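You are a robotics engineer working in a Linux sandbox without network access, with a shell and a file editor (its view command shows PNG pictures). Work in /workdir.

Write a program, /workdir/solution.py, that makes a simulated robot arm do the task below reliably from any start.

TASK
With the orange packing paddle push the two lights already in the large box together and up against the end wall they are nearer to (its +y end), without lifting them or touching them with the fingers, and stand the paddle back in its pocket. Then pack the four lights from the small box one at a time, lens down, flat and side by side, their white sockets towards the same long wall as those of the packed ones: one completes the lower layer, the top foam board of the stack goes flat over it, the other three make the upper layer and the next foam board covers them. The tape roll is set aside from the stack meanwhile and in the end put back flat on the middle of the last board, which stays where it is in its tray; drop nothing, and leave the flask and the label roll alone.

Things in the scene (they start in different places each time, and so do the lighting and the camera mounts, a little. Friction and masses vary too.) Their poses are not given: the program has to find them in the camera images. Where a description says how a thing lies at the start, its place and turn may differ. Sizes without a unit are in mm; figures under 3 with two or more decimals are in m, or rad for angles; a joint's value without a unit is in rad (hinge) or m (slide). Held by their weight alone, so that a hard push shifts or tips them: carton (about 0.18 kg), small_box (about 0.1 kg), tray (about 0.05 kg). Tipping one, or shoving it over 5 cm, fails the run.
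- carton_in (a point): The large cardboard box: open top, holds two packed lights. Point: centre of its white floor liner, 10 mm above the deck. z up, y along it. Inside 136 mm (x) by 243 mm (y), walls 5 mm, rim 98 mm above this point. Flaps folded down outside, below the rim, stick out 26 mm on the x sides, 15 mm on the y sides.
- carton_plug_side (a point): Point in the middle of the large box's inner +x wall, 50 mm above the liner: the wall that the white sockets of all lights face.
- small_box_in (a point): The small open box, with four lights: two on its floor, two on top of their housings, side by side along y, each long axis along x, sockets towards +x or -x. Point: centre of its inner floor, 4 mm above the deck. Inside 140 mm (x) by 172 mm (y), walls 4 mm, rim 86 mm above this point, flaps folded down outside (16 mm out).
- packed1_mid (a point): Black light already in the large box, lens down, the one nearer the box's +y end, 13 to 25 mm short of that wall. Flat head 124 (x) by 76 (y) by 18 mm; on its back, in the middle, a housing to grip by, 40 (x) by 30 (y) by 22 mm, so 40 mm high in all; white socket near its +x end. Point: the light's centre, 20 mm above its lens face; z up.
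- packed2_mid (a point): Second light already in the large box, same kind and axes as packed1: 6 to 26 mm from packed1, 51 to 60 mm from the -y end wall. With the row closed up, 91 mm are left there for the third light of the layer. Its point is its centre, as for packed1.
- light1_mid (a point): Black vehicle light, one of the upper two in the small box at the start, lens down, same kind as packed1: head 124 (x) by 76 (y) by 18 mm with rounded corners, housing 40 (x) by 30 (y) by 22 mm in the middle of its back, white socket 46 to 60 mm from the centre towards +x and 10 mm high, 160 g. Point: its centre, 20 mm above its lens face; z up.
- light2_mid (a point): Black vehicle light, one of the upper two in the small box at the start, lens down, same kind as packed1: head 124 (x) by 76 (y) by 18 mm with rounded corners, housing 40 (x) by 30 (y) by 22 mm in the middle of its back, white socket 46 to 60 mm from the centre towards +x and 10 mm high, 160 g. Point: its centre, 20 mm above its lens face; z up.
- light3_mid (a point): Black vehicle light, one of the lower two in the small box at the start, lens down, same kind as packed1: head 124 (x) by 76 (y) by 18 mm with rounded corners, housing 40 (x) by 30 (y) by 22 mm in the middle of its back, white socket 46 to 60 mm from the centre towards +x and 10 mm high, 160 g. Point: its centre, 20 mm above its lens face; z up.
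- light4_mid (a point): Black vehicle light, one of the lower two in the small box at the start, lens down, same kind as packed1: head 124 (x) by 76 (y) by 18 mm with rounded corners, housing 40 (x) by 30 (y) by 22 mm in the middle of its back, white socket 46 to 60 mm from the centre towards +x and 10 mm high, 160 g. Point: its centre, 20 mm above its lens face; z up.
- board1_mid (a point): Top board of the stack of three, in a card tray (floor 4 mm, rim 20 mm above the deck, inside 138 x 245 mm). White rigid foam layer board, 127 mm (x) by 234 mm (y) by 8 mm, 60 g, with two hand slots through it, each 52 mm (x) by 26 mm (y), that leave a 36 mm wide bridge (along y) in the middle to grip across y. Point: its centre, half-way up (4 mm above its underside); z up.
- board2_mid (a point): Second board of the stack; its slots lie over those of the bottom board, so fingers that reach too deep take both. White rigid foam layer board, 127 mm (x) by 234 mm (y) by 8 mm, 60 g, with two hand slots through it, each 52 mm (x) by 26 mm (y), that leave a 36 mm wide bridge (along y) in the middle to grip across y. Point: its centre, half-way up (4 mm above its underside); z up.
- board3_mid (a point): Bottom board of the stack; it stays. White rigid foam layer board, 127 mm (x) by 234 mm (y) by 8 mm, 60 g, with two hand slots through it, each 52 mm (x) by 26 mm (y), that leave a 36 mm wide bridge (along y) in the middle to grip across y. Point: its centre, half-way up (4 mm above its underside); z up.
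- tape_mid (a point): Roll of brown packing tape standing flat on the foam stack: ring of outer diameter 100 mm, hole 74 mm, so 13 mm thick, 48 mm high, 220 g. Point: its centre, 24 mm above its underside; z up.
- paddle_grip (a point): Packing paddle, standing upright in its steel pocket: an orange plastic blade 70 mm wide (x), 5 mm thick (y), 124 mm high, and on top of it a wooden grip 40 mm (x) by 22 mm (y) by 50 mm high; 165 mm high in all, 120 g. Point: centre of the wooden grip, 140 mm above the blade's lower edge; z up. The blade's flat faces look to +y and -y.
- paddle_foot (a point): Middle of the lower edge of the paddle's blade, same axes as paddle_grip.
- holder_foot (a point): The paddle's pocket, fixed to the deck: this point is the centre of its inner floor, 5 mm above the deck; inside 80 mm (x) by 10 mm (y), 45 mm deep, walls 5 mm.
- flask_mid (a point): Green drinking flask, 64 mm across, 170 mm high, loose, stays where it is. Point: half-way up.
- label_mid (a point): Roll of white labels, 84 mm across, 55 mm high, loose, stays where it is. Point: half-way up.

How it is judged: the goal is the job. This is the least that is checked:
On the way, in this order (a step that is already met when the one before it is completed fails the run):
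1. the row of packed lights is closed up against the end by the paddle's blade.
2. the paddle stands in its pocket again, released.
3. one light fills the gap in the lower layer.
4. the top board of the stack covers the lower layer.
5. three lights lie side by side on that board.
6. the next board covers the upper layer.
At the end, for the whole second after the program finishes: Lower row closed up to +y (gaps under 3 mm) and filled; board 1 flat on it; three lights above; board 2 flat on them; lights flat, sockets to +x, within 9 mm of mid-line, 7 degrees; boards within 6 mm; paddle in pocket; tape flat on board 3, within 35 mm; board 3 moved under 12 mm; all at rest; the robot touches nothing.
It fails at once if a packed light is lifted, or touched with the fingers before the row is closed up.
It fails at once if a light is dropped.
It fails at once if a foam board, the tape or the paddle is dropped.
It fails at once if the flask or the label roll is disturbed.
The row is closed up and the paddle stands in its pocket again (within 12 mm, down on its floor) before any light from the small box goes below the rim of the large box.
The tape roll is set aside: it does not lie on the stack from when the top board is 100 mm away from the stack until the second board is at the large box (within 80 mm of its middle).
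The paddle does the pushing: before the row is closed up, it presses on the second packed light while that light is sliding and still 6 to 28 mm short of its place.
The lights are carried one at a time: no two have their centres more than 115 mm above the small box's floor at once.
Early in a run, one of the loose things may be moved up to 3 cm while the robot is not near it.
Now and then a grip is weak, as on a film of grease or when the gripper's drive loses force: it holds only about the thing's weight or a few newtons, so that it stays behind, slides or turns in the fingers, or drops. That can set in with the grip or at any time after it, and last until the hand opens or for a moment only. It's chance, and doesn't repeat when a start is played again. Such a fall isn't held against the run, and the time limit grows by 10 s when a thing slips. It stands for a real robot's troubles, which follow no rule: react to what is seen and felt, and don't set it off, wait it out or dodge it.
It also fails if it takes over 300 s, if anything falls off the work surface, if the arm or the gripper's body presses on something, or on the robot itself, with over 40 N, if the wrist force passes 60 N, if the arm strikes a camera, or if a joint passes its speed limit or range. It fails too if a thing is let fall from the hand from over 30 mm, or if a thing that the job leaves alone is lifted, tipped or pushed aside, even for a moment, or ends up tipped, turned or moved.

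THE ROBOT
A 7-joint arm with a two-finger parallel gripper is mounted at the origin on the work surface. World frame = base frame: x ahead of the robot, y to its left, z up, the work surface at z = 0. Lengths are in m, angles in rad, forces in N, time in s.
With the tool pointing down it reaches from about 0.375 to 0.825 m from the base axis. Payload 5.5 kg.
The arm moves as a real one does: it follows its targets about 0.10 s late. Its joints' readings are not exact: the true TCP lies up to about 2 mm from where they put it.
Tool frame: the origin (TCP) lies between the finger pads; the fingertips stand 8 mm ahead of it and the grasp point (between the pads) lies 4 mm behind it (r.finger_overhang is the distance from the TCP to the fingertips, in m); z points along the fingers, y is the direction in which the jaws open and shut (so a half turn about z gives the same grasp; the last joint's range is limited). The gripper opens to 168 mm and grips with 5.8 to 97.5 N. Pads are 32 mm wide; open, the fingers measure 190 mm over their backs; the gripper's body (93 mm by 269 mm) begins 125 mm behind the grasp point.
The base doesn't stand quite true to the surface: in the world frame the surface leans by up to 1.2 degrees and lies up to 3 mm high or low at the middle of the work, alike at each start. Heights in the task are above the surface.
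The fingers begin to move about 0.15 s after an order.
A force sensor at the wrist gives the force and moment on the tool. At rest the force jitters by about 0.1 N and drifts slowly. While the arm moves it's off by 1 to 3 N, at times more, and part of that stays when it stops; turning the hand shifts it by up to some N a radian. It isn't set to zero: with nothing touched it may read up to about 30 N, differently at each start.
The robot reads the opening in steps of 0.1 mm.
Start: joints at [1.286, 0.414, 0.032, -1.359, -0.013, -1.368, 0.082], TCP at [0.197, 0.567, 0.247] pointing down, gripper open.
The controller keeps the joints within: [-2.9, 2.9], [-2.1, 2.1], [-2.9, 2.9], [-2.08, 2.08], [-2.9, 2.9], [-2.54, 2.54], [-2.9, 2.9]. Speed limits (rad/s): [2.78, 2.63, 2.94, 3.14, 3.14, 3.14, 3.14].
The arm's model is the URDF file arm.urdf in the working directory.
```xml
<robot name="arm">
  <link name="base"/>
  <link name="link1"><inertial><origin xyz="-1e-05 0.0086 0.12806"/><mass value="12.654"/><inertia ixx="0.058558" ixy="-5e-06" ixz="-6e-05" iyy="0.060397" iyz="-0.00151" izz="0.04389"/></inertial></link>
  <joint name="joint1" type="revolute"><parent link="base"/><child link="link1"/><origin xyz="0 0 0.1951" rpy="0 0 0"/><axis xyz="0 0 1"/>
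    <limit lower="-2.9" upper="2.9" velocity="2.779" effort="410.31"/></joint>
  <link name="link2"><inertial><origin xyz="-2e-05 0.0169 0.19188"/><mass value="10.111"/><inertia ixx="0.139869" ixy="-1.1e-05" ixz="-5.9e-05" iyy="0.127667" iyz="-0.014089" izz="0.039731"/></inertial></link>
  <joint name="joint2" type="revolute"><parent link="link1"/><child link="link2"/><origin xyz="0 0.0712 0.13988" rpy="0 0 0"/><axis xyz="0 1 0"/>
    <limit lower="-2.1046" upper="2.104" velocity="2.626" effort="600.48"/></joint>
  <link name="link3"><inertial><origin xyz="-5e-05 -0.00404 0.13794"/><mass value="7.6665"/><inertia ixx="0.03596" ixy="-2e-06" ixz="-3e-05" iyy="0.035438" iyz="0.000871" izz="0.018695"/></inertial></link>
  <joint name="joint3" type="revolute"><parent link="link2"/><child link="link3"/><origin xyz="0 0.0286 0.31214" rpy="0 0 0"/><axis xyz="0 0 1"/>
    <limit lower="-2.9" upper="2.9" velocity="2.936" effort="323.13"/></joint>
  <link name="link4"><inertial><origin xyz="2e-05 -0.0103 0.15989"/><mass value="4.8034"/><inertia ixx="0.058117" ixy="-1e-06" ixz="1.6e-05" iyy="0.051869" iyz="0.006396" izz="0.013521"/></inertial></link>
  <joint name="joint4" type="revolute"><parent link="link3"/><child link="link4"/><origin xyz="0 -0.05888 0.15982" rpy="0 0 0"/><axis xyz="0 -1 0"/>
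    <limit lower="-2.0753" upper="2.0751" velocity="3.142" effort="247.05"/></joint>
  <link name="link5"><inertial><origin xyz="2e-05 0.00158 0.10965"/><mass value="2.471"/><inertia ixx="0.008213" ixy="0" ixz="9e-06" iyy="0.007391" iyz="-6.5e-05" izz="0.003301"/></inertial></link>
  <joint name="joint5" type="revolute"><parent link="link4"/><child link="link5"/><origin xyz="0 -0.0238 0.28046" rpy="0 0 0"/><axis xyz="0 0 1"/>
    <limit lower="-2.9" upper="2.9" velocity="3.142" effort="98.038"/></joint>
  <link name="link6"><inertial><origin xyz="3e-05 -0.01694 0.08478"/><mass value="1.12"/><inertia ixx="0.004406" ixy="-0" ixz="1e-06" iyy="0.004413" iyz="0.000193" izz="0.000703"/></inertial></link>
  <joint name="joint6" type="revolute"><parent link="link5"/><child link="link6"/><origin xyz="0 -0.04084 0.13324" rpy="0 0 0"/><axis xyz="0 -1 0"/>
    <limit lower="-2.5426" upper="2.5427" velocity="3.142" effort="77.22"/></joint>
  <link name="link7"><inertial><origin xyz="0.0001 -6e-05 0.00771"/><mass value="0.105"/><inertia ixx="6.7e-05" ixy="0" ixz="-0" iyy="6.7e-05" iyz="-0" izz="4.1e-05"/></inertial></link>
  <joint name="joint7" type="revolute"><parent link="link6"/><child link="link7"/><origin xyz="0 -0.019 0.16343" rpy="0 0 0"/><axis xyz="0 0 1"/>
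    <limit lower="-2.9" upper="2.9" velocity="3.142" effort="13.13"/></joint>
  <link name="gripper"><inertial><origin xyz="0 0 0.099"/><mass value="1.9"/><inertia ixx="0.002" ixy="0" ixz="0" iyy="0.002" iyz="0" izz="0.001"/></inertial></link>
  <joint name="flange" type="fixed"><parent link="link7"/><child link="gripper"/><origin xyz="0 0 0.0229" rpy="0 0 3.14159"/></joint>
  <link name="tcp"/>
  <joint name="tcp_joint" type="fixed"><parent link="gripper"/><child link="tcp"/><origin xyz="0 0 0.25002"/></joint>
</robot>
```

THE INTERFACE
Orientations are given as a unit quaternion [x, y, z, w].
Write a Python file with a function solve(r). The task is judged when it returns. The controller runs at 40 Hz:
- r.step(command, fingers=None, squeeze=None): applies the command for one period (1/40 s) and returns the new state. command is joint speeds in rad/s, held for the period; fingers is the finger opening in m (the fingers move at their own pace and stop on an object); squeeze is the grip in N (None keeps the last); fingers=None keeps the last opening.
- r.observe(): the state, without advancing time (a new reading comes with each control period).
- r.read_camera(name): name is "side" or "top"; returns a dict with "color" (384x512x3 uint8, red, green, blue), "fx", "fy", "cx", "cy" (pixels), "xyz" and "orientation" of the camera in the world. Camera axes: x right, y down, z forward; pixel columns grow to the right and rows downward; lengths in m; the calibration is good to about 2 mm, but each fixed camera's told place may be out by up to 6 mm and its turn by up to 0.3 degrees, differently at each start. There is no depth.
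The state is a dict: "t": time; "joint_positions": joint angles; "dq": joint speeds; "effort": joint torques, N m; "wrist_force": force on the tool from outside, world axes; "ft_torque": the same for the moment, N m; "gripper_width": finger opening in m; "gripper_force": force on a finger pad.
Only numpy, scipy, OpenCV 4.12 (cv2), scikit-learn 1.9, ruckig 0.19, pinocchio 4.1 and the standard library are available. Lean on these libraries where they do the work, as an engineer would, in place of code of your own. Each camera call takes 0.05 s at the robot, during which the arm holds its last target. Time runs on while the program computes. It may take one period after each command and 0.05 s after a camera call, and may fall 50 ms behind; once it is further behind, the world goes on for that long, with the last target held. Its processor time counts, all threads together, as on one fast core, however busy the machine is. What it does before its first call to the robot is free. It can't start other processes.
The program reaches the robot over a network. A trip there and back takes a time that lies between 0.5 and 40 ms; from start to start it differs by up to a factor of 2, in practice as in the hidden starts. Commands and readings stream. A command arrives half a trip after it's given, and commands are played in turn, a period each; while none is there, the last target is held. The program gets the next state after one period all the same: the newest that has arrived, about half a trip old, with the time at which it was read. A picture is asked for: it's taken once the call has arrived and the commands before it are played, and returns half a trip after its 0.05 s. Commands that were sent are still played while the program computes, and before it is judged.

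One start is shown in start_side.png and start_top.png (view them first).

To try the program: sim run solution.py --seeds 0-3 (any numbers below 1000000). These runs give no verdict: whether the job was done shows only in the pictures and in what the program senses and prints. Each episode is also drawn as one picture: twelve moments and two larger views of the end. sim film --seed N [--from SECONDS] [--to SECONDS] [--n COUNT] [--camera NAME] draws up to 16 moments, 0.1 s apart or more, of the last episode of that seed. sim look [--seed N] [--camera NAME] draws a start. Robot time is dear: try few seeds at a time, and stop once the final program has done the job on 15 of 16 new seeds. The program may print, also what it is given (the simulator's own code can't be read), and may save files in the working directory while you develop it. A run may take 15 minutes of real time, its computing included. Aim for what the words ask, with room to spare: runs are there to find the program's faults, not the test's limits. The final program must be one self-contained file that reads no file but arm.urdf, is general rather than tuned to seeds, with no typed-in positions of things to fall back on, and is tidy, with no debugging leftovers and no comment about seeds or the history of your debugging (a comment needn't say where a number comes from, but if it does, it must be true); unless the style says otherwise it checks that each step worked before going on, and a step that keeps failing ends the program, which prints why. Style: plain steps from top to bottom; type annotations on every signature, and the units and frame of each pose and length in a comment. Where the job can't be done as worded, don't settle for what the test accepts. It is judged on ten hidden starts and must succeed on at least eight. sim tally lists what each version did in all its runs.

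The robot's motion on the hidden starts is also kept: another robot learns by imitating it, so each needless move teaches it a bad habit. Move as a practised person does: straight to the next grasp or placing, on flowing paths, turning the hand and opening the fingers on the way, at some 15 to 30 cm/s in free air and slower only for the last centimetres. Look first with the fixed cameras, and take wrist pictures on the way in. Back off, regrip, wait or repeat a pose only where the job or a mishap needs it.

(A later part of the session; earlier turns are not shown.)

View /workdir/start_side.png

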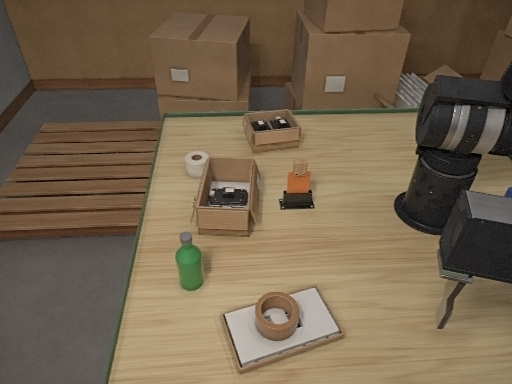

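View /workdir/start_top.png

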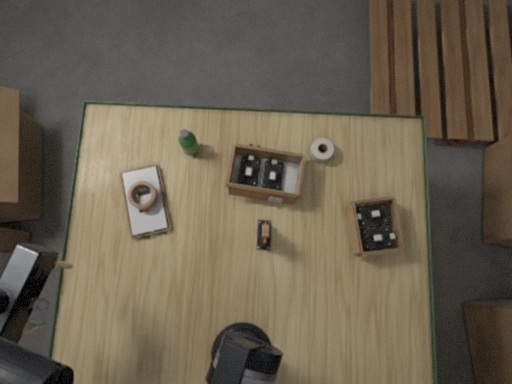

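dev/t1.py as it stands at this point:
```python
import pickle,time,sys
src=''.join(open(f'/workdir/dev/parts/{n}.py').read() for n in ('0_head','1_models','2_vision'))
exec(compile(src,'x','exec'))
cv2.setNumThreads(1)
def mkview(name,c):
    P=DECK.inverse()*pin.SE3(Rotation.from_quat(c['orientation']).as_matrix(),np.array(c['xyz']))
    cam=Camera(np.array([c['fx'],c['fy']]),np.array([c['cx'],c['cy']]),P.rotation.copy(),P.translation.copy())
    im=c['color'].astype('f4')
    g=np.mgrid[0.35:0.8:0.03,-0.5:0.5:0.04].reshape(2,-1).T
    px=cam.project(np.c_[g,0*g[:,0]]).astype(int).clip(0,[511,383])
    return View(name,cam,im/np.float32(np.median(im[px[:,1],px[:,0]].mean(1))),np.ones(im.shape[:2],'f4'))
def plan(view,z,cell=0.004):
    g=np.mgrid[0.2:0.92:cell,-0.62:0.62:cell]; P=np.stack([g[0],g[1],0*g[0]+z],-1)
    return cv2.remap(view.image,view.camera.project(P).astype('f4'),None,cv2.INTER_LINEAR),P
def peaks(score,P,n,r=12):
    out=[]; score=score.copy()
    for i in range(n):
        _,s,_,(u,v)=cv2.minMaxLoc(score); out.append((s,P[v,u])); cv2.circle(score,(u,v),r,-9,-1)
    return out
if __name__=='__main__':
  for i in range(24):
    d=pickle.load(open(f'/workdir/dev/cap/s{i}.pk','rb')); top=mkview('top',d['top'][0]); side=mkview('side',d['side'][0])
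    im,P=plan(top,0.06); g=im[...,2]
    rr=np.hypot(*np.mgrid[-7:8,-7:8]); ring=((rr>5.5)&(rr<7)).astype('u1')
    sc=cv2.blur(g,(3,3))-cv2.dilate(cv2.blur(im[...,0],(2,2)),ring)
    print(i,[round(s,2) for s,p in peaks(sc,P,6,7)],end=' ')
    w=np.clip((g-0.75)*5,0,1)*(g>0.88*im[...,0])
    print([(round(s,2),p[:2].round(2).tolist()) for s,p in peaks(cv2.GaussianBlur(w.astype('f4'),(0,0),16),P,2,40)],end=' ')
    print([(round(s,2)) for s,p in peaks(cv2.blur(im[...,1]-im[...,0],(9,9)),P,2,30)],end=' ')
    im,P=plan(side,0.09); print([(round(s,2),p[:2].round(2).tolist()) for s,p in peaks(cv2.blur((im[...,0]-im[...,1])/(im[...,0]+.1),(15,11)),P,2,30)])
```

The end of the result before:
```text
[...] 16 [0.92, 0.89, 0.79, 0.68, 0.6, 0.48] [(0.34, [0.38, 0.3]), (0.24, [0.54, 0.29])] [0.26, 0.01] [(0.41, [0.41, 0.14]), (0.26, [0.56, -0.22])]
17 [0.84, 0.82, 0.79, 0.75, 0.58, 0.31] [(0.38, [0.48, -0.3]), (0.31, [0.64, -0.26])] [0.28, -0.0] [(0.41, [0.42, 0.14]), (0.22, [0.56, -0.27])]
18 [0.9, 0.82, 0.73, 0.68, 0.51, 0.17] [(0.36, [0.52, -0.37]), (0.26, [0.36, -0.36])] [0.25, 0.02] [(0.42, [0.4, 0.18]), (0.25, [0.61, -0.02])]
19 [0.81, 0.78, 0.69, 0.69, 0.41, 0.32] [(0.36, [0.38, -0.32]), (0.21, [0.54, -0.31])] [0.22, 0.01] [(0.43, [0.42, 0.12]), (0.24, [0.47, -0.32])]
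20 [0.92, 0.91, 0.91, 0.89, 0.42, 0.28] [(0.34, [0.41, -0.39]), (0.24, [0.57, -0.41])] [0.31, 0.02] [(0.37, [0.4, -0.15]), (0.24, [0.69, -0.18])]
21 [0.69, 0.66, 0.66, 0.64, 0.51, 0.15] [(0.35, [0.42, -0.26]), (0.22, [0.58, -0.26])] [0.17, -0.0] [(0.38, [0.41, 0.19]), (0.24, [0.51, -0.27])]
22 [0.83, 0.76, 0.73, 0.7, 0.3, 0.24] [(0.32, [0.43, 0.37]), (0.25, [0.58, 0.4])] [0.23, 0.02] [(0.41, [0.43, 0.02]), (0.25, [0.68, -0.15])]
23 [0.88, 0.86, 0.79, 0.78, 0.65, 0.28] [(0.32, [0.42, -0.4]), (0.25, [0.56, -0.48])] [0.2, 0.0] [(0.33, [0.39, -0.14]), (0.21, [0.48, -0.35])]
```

```bash
cd /workdir/dev; cat > t2.py <<'E'
from t1 import *
import copy
def survey(top,side):
    im,P=plan(top,0.06); g=im[...,2]
    rr=np.hypot(*np.mgrid[-7:8,-7:8]); ring=((rr>5.5)&(rr<7)).astype('u1')
    sc=cv2.blur(g,(3,3))-cv2.dilate(cv2.blur(im[...,0],(2,2)),ring)
    L=[]; dummy=Thing('d',LIGHT,np.zeros(4))
    for s,p in peaks(sc,P,4,15):
        t=Thing('light',LIGHT,np.r_[p[:2],0.02,0],dummy); s=snap(top,[t],[t],0.006,np.arange(24)*np.pi/12); L.append(t)
    pairs=sorted(combinations(L,2),key=lambda p:apart(p[0].pose,p[1].pose))[:2]
    def atz(t,z):
        p=top.camera.point(top.camera.project(t.pose[:3]+[0,0,.04]),z+.04); return np.r_[p[:2],z,t.pose[3]]
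    best=[]
    for a,b in pairs:
        if relative(b.pose,a.pose)[1]>0: a,b=b,a
        pa,pb=atz(a,.01),atz(b,.01); d=pa-pb; yaw=np.arctan2(d[1],d[0])-np.pi/2; pa[3]=pb[3]=yaw
        c=Thing('carton',CARTON,shifted(pb,y=.028,z=-.01)); gr=[c,Thing('p1',LIGHT,pa,c),Thing('p2',LIGHT,pb,c)]
        best.append((snap(top,gr,gr,0.005),gr))
    k=int(best[1][0]>best[0][0]); cg=best[k][1]; a,b=pairs[1-k]
    pa,pb=atz(a,.044),atz(b,.044); d=pa-pb; yaw=np.arctan2(d[1],d[0])-np.pi/2
    for p in (pa,pb): p[3]=yaw+np.pi*round((p[3]-yaw)/np.pi)
    box=Thing('box',SMALL_BOX,np.r_[(pa+pb)[:2]/2,0,yaw]); bg=[box,Thing('l1',LIGHT,pa,box),Thing('l2',LIGHT,pb,box)]
    w=np.clip((g-0.75)*5,0,1)*(g>0.88*im[...,0]); p=peaks(cv2.GaussianBlur(w.astype('f4'),(0,0),16),P,1)[0][1]
    bd=Thing('b1',BOARD,np.r_[p[:2],0.02,0]); sb=snap(top,[bd],[bd],0.08,np.arange(18)*np.pi/18); refine(top,[bd],[bd])
    tray=Thing('tray',TRAY,shifted(bd.pose,z=-.02)); bd.holder=tray
    tape=Thing('tape',TAPE,shifted(bd.pose,z=.008),tray); tg=[tray,bd,Thing('b2',BOARD,shifted(bd.pose,z=-.008),tray),Thing('b3',BOARD,shifted(bd.pose,z=-.016),tray),tape]
    st=snap(top,tg,[tape],0.08)
    p=peaks(cv2.blur(im[...,1]-im[...,0],(9,9)),P,1)[0][1]; fl=Thing('flask',FLASK,np.r_[p[:2],0,0]); sf=snap(top,[fl],[fl],0.04)
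    lr=Thing('label',LABEL_ROLL,np.r_[.6,0,0,0.]); sl=snap(top,[lr],[lr],0.55)
    im,P=plan(side,0.09); p=peaks(cv2.blur((im[...,0]-im[...,1])/(im[...,0]+.1),(15,11)),P,1)[0][1]
    pk=Thing('pocket',POCKET,np.r_[p[:2],0,0]); pg=[pk,Thing('paddle',PADDLE,shifted(pk.pose,z=.005),pk)]; sp=snap(top,pg,pg,0.05,np.arange(12)*np.pi/12)
    return [cg,bg,tg,pg,[fl],[lr]],np.round([best[k][0],best[1-k][0],sb,st,sf,sl,sp],2)
def panel(view,scene,size=300):
    w=DEBUG['window']; dr=draw(view.camera,scene,w,4); im=cv2.resize((np.clip(cut(view.image,w)/1.6,0,1)**.8*255).astype('u1')[...,::-1],None,fx=4,fy=4,interpolation=cv2.INTER_CUBIC)
    p=dr.part[dr.faces]; e=np.zeros(p.shape,bool); e[:-1]|=p[:-1]!=p[1:]; e[:,:-1]|=p[:,:-1]!=p[:,1:]
    o=im.copy(); o[e]=(0,0,255)
    er=cv2.resize(np.clip(128+DEBUG['error']*500,0,255).astype('u1')[...,::-1],None,fx=4,fy=4,interpolation=cv2.INTER_NEAREST)
    out=[]
    for x in (o,er):
        f=size/max(x.shape[:2]); x=cv2.resize(x,None,fx=f,fy=f,interpolation=cv2.INTER_AREA if f<1 else cv2.INTER_LINEAR); y=np.zeros((size,size,3),'u1'); y[:x.shape[0],:x.shape[1]]=x[:size,:size]; out.append(y)
    return np.vstack(out)
if __name__=='__main__':
  allr=[]
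  for i in range(24):
    d=pickle.load(open(f'/workdir/dev/cap/s{i}.pk','rb')); top=mkview('top',d['top'][0]); side=mkview('side',d['side'][0])
    t0=time.process_time(); G,sc=survey(top,side); t1=time.process_time(); rows=[]; res={}; ss=[]
    for v in (top,side):
        G2=copy.deepcopy(G); scene=sum(G2,[]); row=[]
        for g in G2[:4]:
            ss.append(round(snap(v,scene,g,0.025),2))
            refine(v,scene,[t for t in g if t.name not in('b2','b3')]); ss.append(DEBUG['rounds'])
            if i in(7,13): row.append(panel(v,scene,480))
        res[v.name]=G2
        if v is top: G=G2
        rows.append(row)
    if i in(7,13): cv2.imwrite(f'f{i}.png',np.vstack([np.hstack(r) for r in rows]))
    print(i,sc,ss,round(t1-t0,2),round(time.process_time()-t1,2)); allr.append({k:[[(t.name,t.pose) for t in g] for g in v] for k,v in res.items()})
  pickle.dump(allr,open('fits.pk','wb'))
E
OMP_NUM_THREADS=1 python t2.py
```

View /workdir/dev/f7.png

```text
0 [0.69 0.69 0.52 0.46 0.85 0.89 0.83] [0.69, 8, 0.87, 8, 0.69, 6, 0.84, 7, 0.51, 8, 0.81, 8, 0.68, 8, 0.85, 8] 0.35 0.56
1 [0.79 0.67 0.44 0.41 0.81 0.88 0.77] [0.79, 6, 0.87, 8, 0.56, 8, 0.75, 8, 0.65, 8, 0.79, 8, 0.48, 8, 0.84, 8] 0.32 0.46
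2 [0.61 0.55 0.47 0.52 0.7  0.89 0.71] [0.61, 8, 0.81, 8, 0.74, 8, 0.69, 7, 0.42, 8, 0.59, 8, 0.74, 8, 0.84, 7] 0.32 0.46
3 [0.76 0.61 0.39 0.4  0.82 0.88 0.81] [0.76, 8, 0.88, 8, 0.68, 8, 0.78, 8, 0.7, 8, 0.69, 8, 0.71, 8, 0.9, 7] 0.32 0.43
4 [0.75 0.68 0.57 0.45 0.78 0.88 0.77] [0.75, 8, 0.83, 8, 0.74, 8, 0.77, 8, 0.57, 8, 0.78, 8, 0.66, 8, 0.86, 8] 0.31 0.46
5 [0.84 0.49 0.63 0.61 0.71 0.89 0.88] [0.84, 8, 0.66, 8, 0.81, 8, 0.87, 8, 0.62, 8, 0.71, 7, 0.88, 8, 0.87, 8] 0.33 0.43
6 [0.63 0.62 0.45 0.41 0.8  0.86 0.73] [0.63, 4, 0.79, 7, 0.7, 8, 0.73, 8, 0.42, 8, 0.68, 8, 0.66, 7, 0.87, 7] 0.34 0.42
7 [0.77 0.61 0.57 0.53 0.81 0.88 0.85] [0.77, 6, 0.82, 8, 0.76, 8, 0.85, 8, 0.61, 8, 0.71, 8, 0.79, 8, 0.89, 7] 0.33 0.57
8 [0.81 0.56 0.64 0.51 0.79 0.88 0.9 ] [0.81, 8, 0.84, 8, 0.78, 8, 0.88, 8, 0.67, 8, 0.76, 8, 0.87, 8, 0.91, 8] 0.33 0.46
9 [0.72 0.64 0.45 0.44 0.49 0.88 0.77] [0.72, 8, 0.88, 8, 0.58, 8, 0.77, 8, 0.63, 8, 0.61, 6, 0.62, 8, 0.81, 8] 0.33 0.44
10 [0.82 0.67 0.55 0.57 0.79 0.89 0.87] [0.82, 8, 0.88, 8, 0.75, 6, 0.86, 8, 0.65, 8, 0.72, 8, 0.71, 7, 0.88, 8] 0.37 0.44
11 [0.74 0.63 0.5  0.34 0.6  0.85 0.88] [0.74, 8, 0.85, 8, 0.55, 8, 0.88, 8, 0.6, 8, 0.61, 8, 0.65, 8, 0.79, 8] 0.32 0.49
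12 [0.72 0.54 0.59 0.49 0.79 0.9  0.74] [0.72, 8, 0.75, 8, 0.78, 8, 0.8, 8, 0.3, 8, 0.61, 8, 0.67, 8, 0.82, 8] 0.32 0.42
13 [0.83 0.65 0.5  0.37 0.79 0.89 0.85] [0.83, 8, 0.88, 8, 0.57, 8, 0.85, 8, 0.74, 8, 0.82, 8, 0.46, 8, 0.92, 8] 0.33 0.56
14 [0.63 0.47 0.49 0.51 0.8  0.86 0.74] [0.63, 8, 0.78, 8, 0.8, 8, 0.74, 7, 0.46, 8, 0.66, 8, 0.78, 8, 0.86, 8] 0.33 0.54
15 [0.61 0.58 0.4  0.42 0.8  0.86 0.82] [0.61, 6, 0.83, 8, 0.74, 8, 0.82, 8, 0.41, 8, 0.7, 8, 0.85, 8, 0.84, 8] 0.32 0.44
16 [0.78 0.48 0.59 0.64 0.81 0.87 0.81] [0.78, 8, 0.6, 8, 0.81, 8, 0.83, 5, 0.52, 8, 0.56, 8, 0.67, 8, 0.68, 8] 0.33 0.41
17 [0.81 0.56 0.58 0.55 0.74 0.85 0.87] [0.81, 8, 0.77, 8, 0.78, 8, 0.87, 8, 0.61, 8, 0.77, 8, 0.83, 8, 0.91, 8] 0.32 0.45
18 [0.77 0.66 0.44 0.41 0.87 0.89 0.89] [0.77, 8, 0.84, 8, 0.7, 8, 0.9, 8, 0.62, 8, 0.76, 8, 0.74, 8, 0.89, 8] 0.32 0.46
19 [0.72 0.62 0.39 0.34 0.85 0.91 0.7 ] [0.72, 8, 0.83, 8, 0.56, 8, 0.7, 8, 0.51, 8, 0.55, 8, 0.69, 8, 0.77, 8] 0.33 0.48
20 [0.76 0.69 0.44 0.47 0.75 0.88 0.82] [0.76, 8, 0.88, 8, 0.71, 8, 0.82, 8, 0.61, 8, 0.63, 8, 0.83, 8, 0.83, 8] 0.33 0.49
21 [0.53 0.53 0.54 0.4  0.82 0.86 0.86] [0.53, 8, 0.8, 8, 0.74, 8, 0.86, 8, 0.45, 8, 0.79, 8, 0.83, 8, 0.89, 8] 0.33 0.43
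22 [0.6  0.58 0.56 0.64 0.82 0.85 0.86] [0.6, 8, 0.82, 8, 0.78, 8, 0.86, 8, 0.46, 8, 0.75, 8, 0.69, 8, 0.88, 6] 0.32 0.44
23 [0.65 0.58 0.52 0.6  0.78 0.9  0.85] [0.66, 8, 0.78, 8, 0.77, 8, 0.85, 6, 0.41, 8, 0.77, 8, 0.83, 8, 0.9, 8] 0.33 0.49
```

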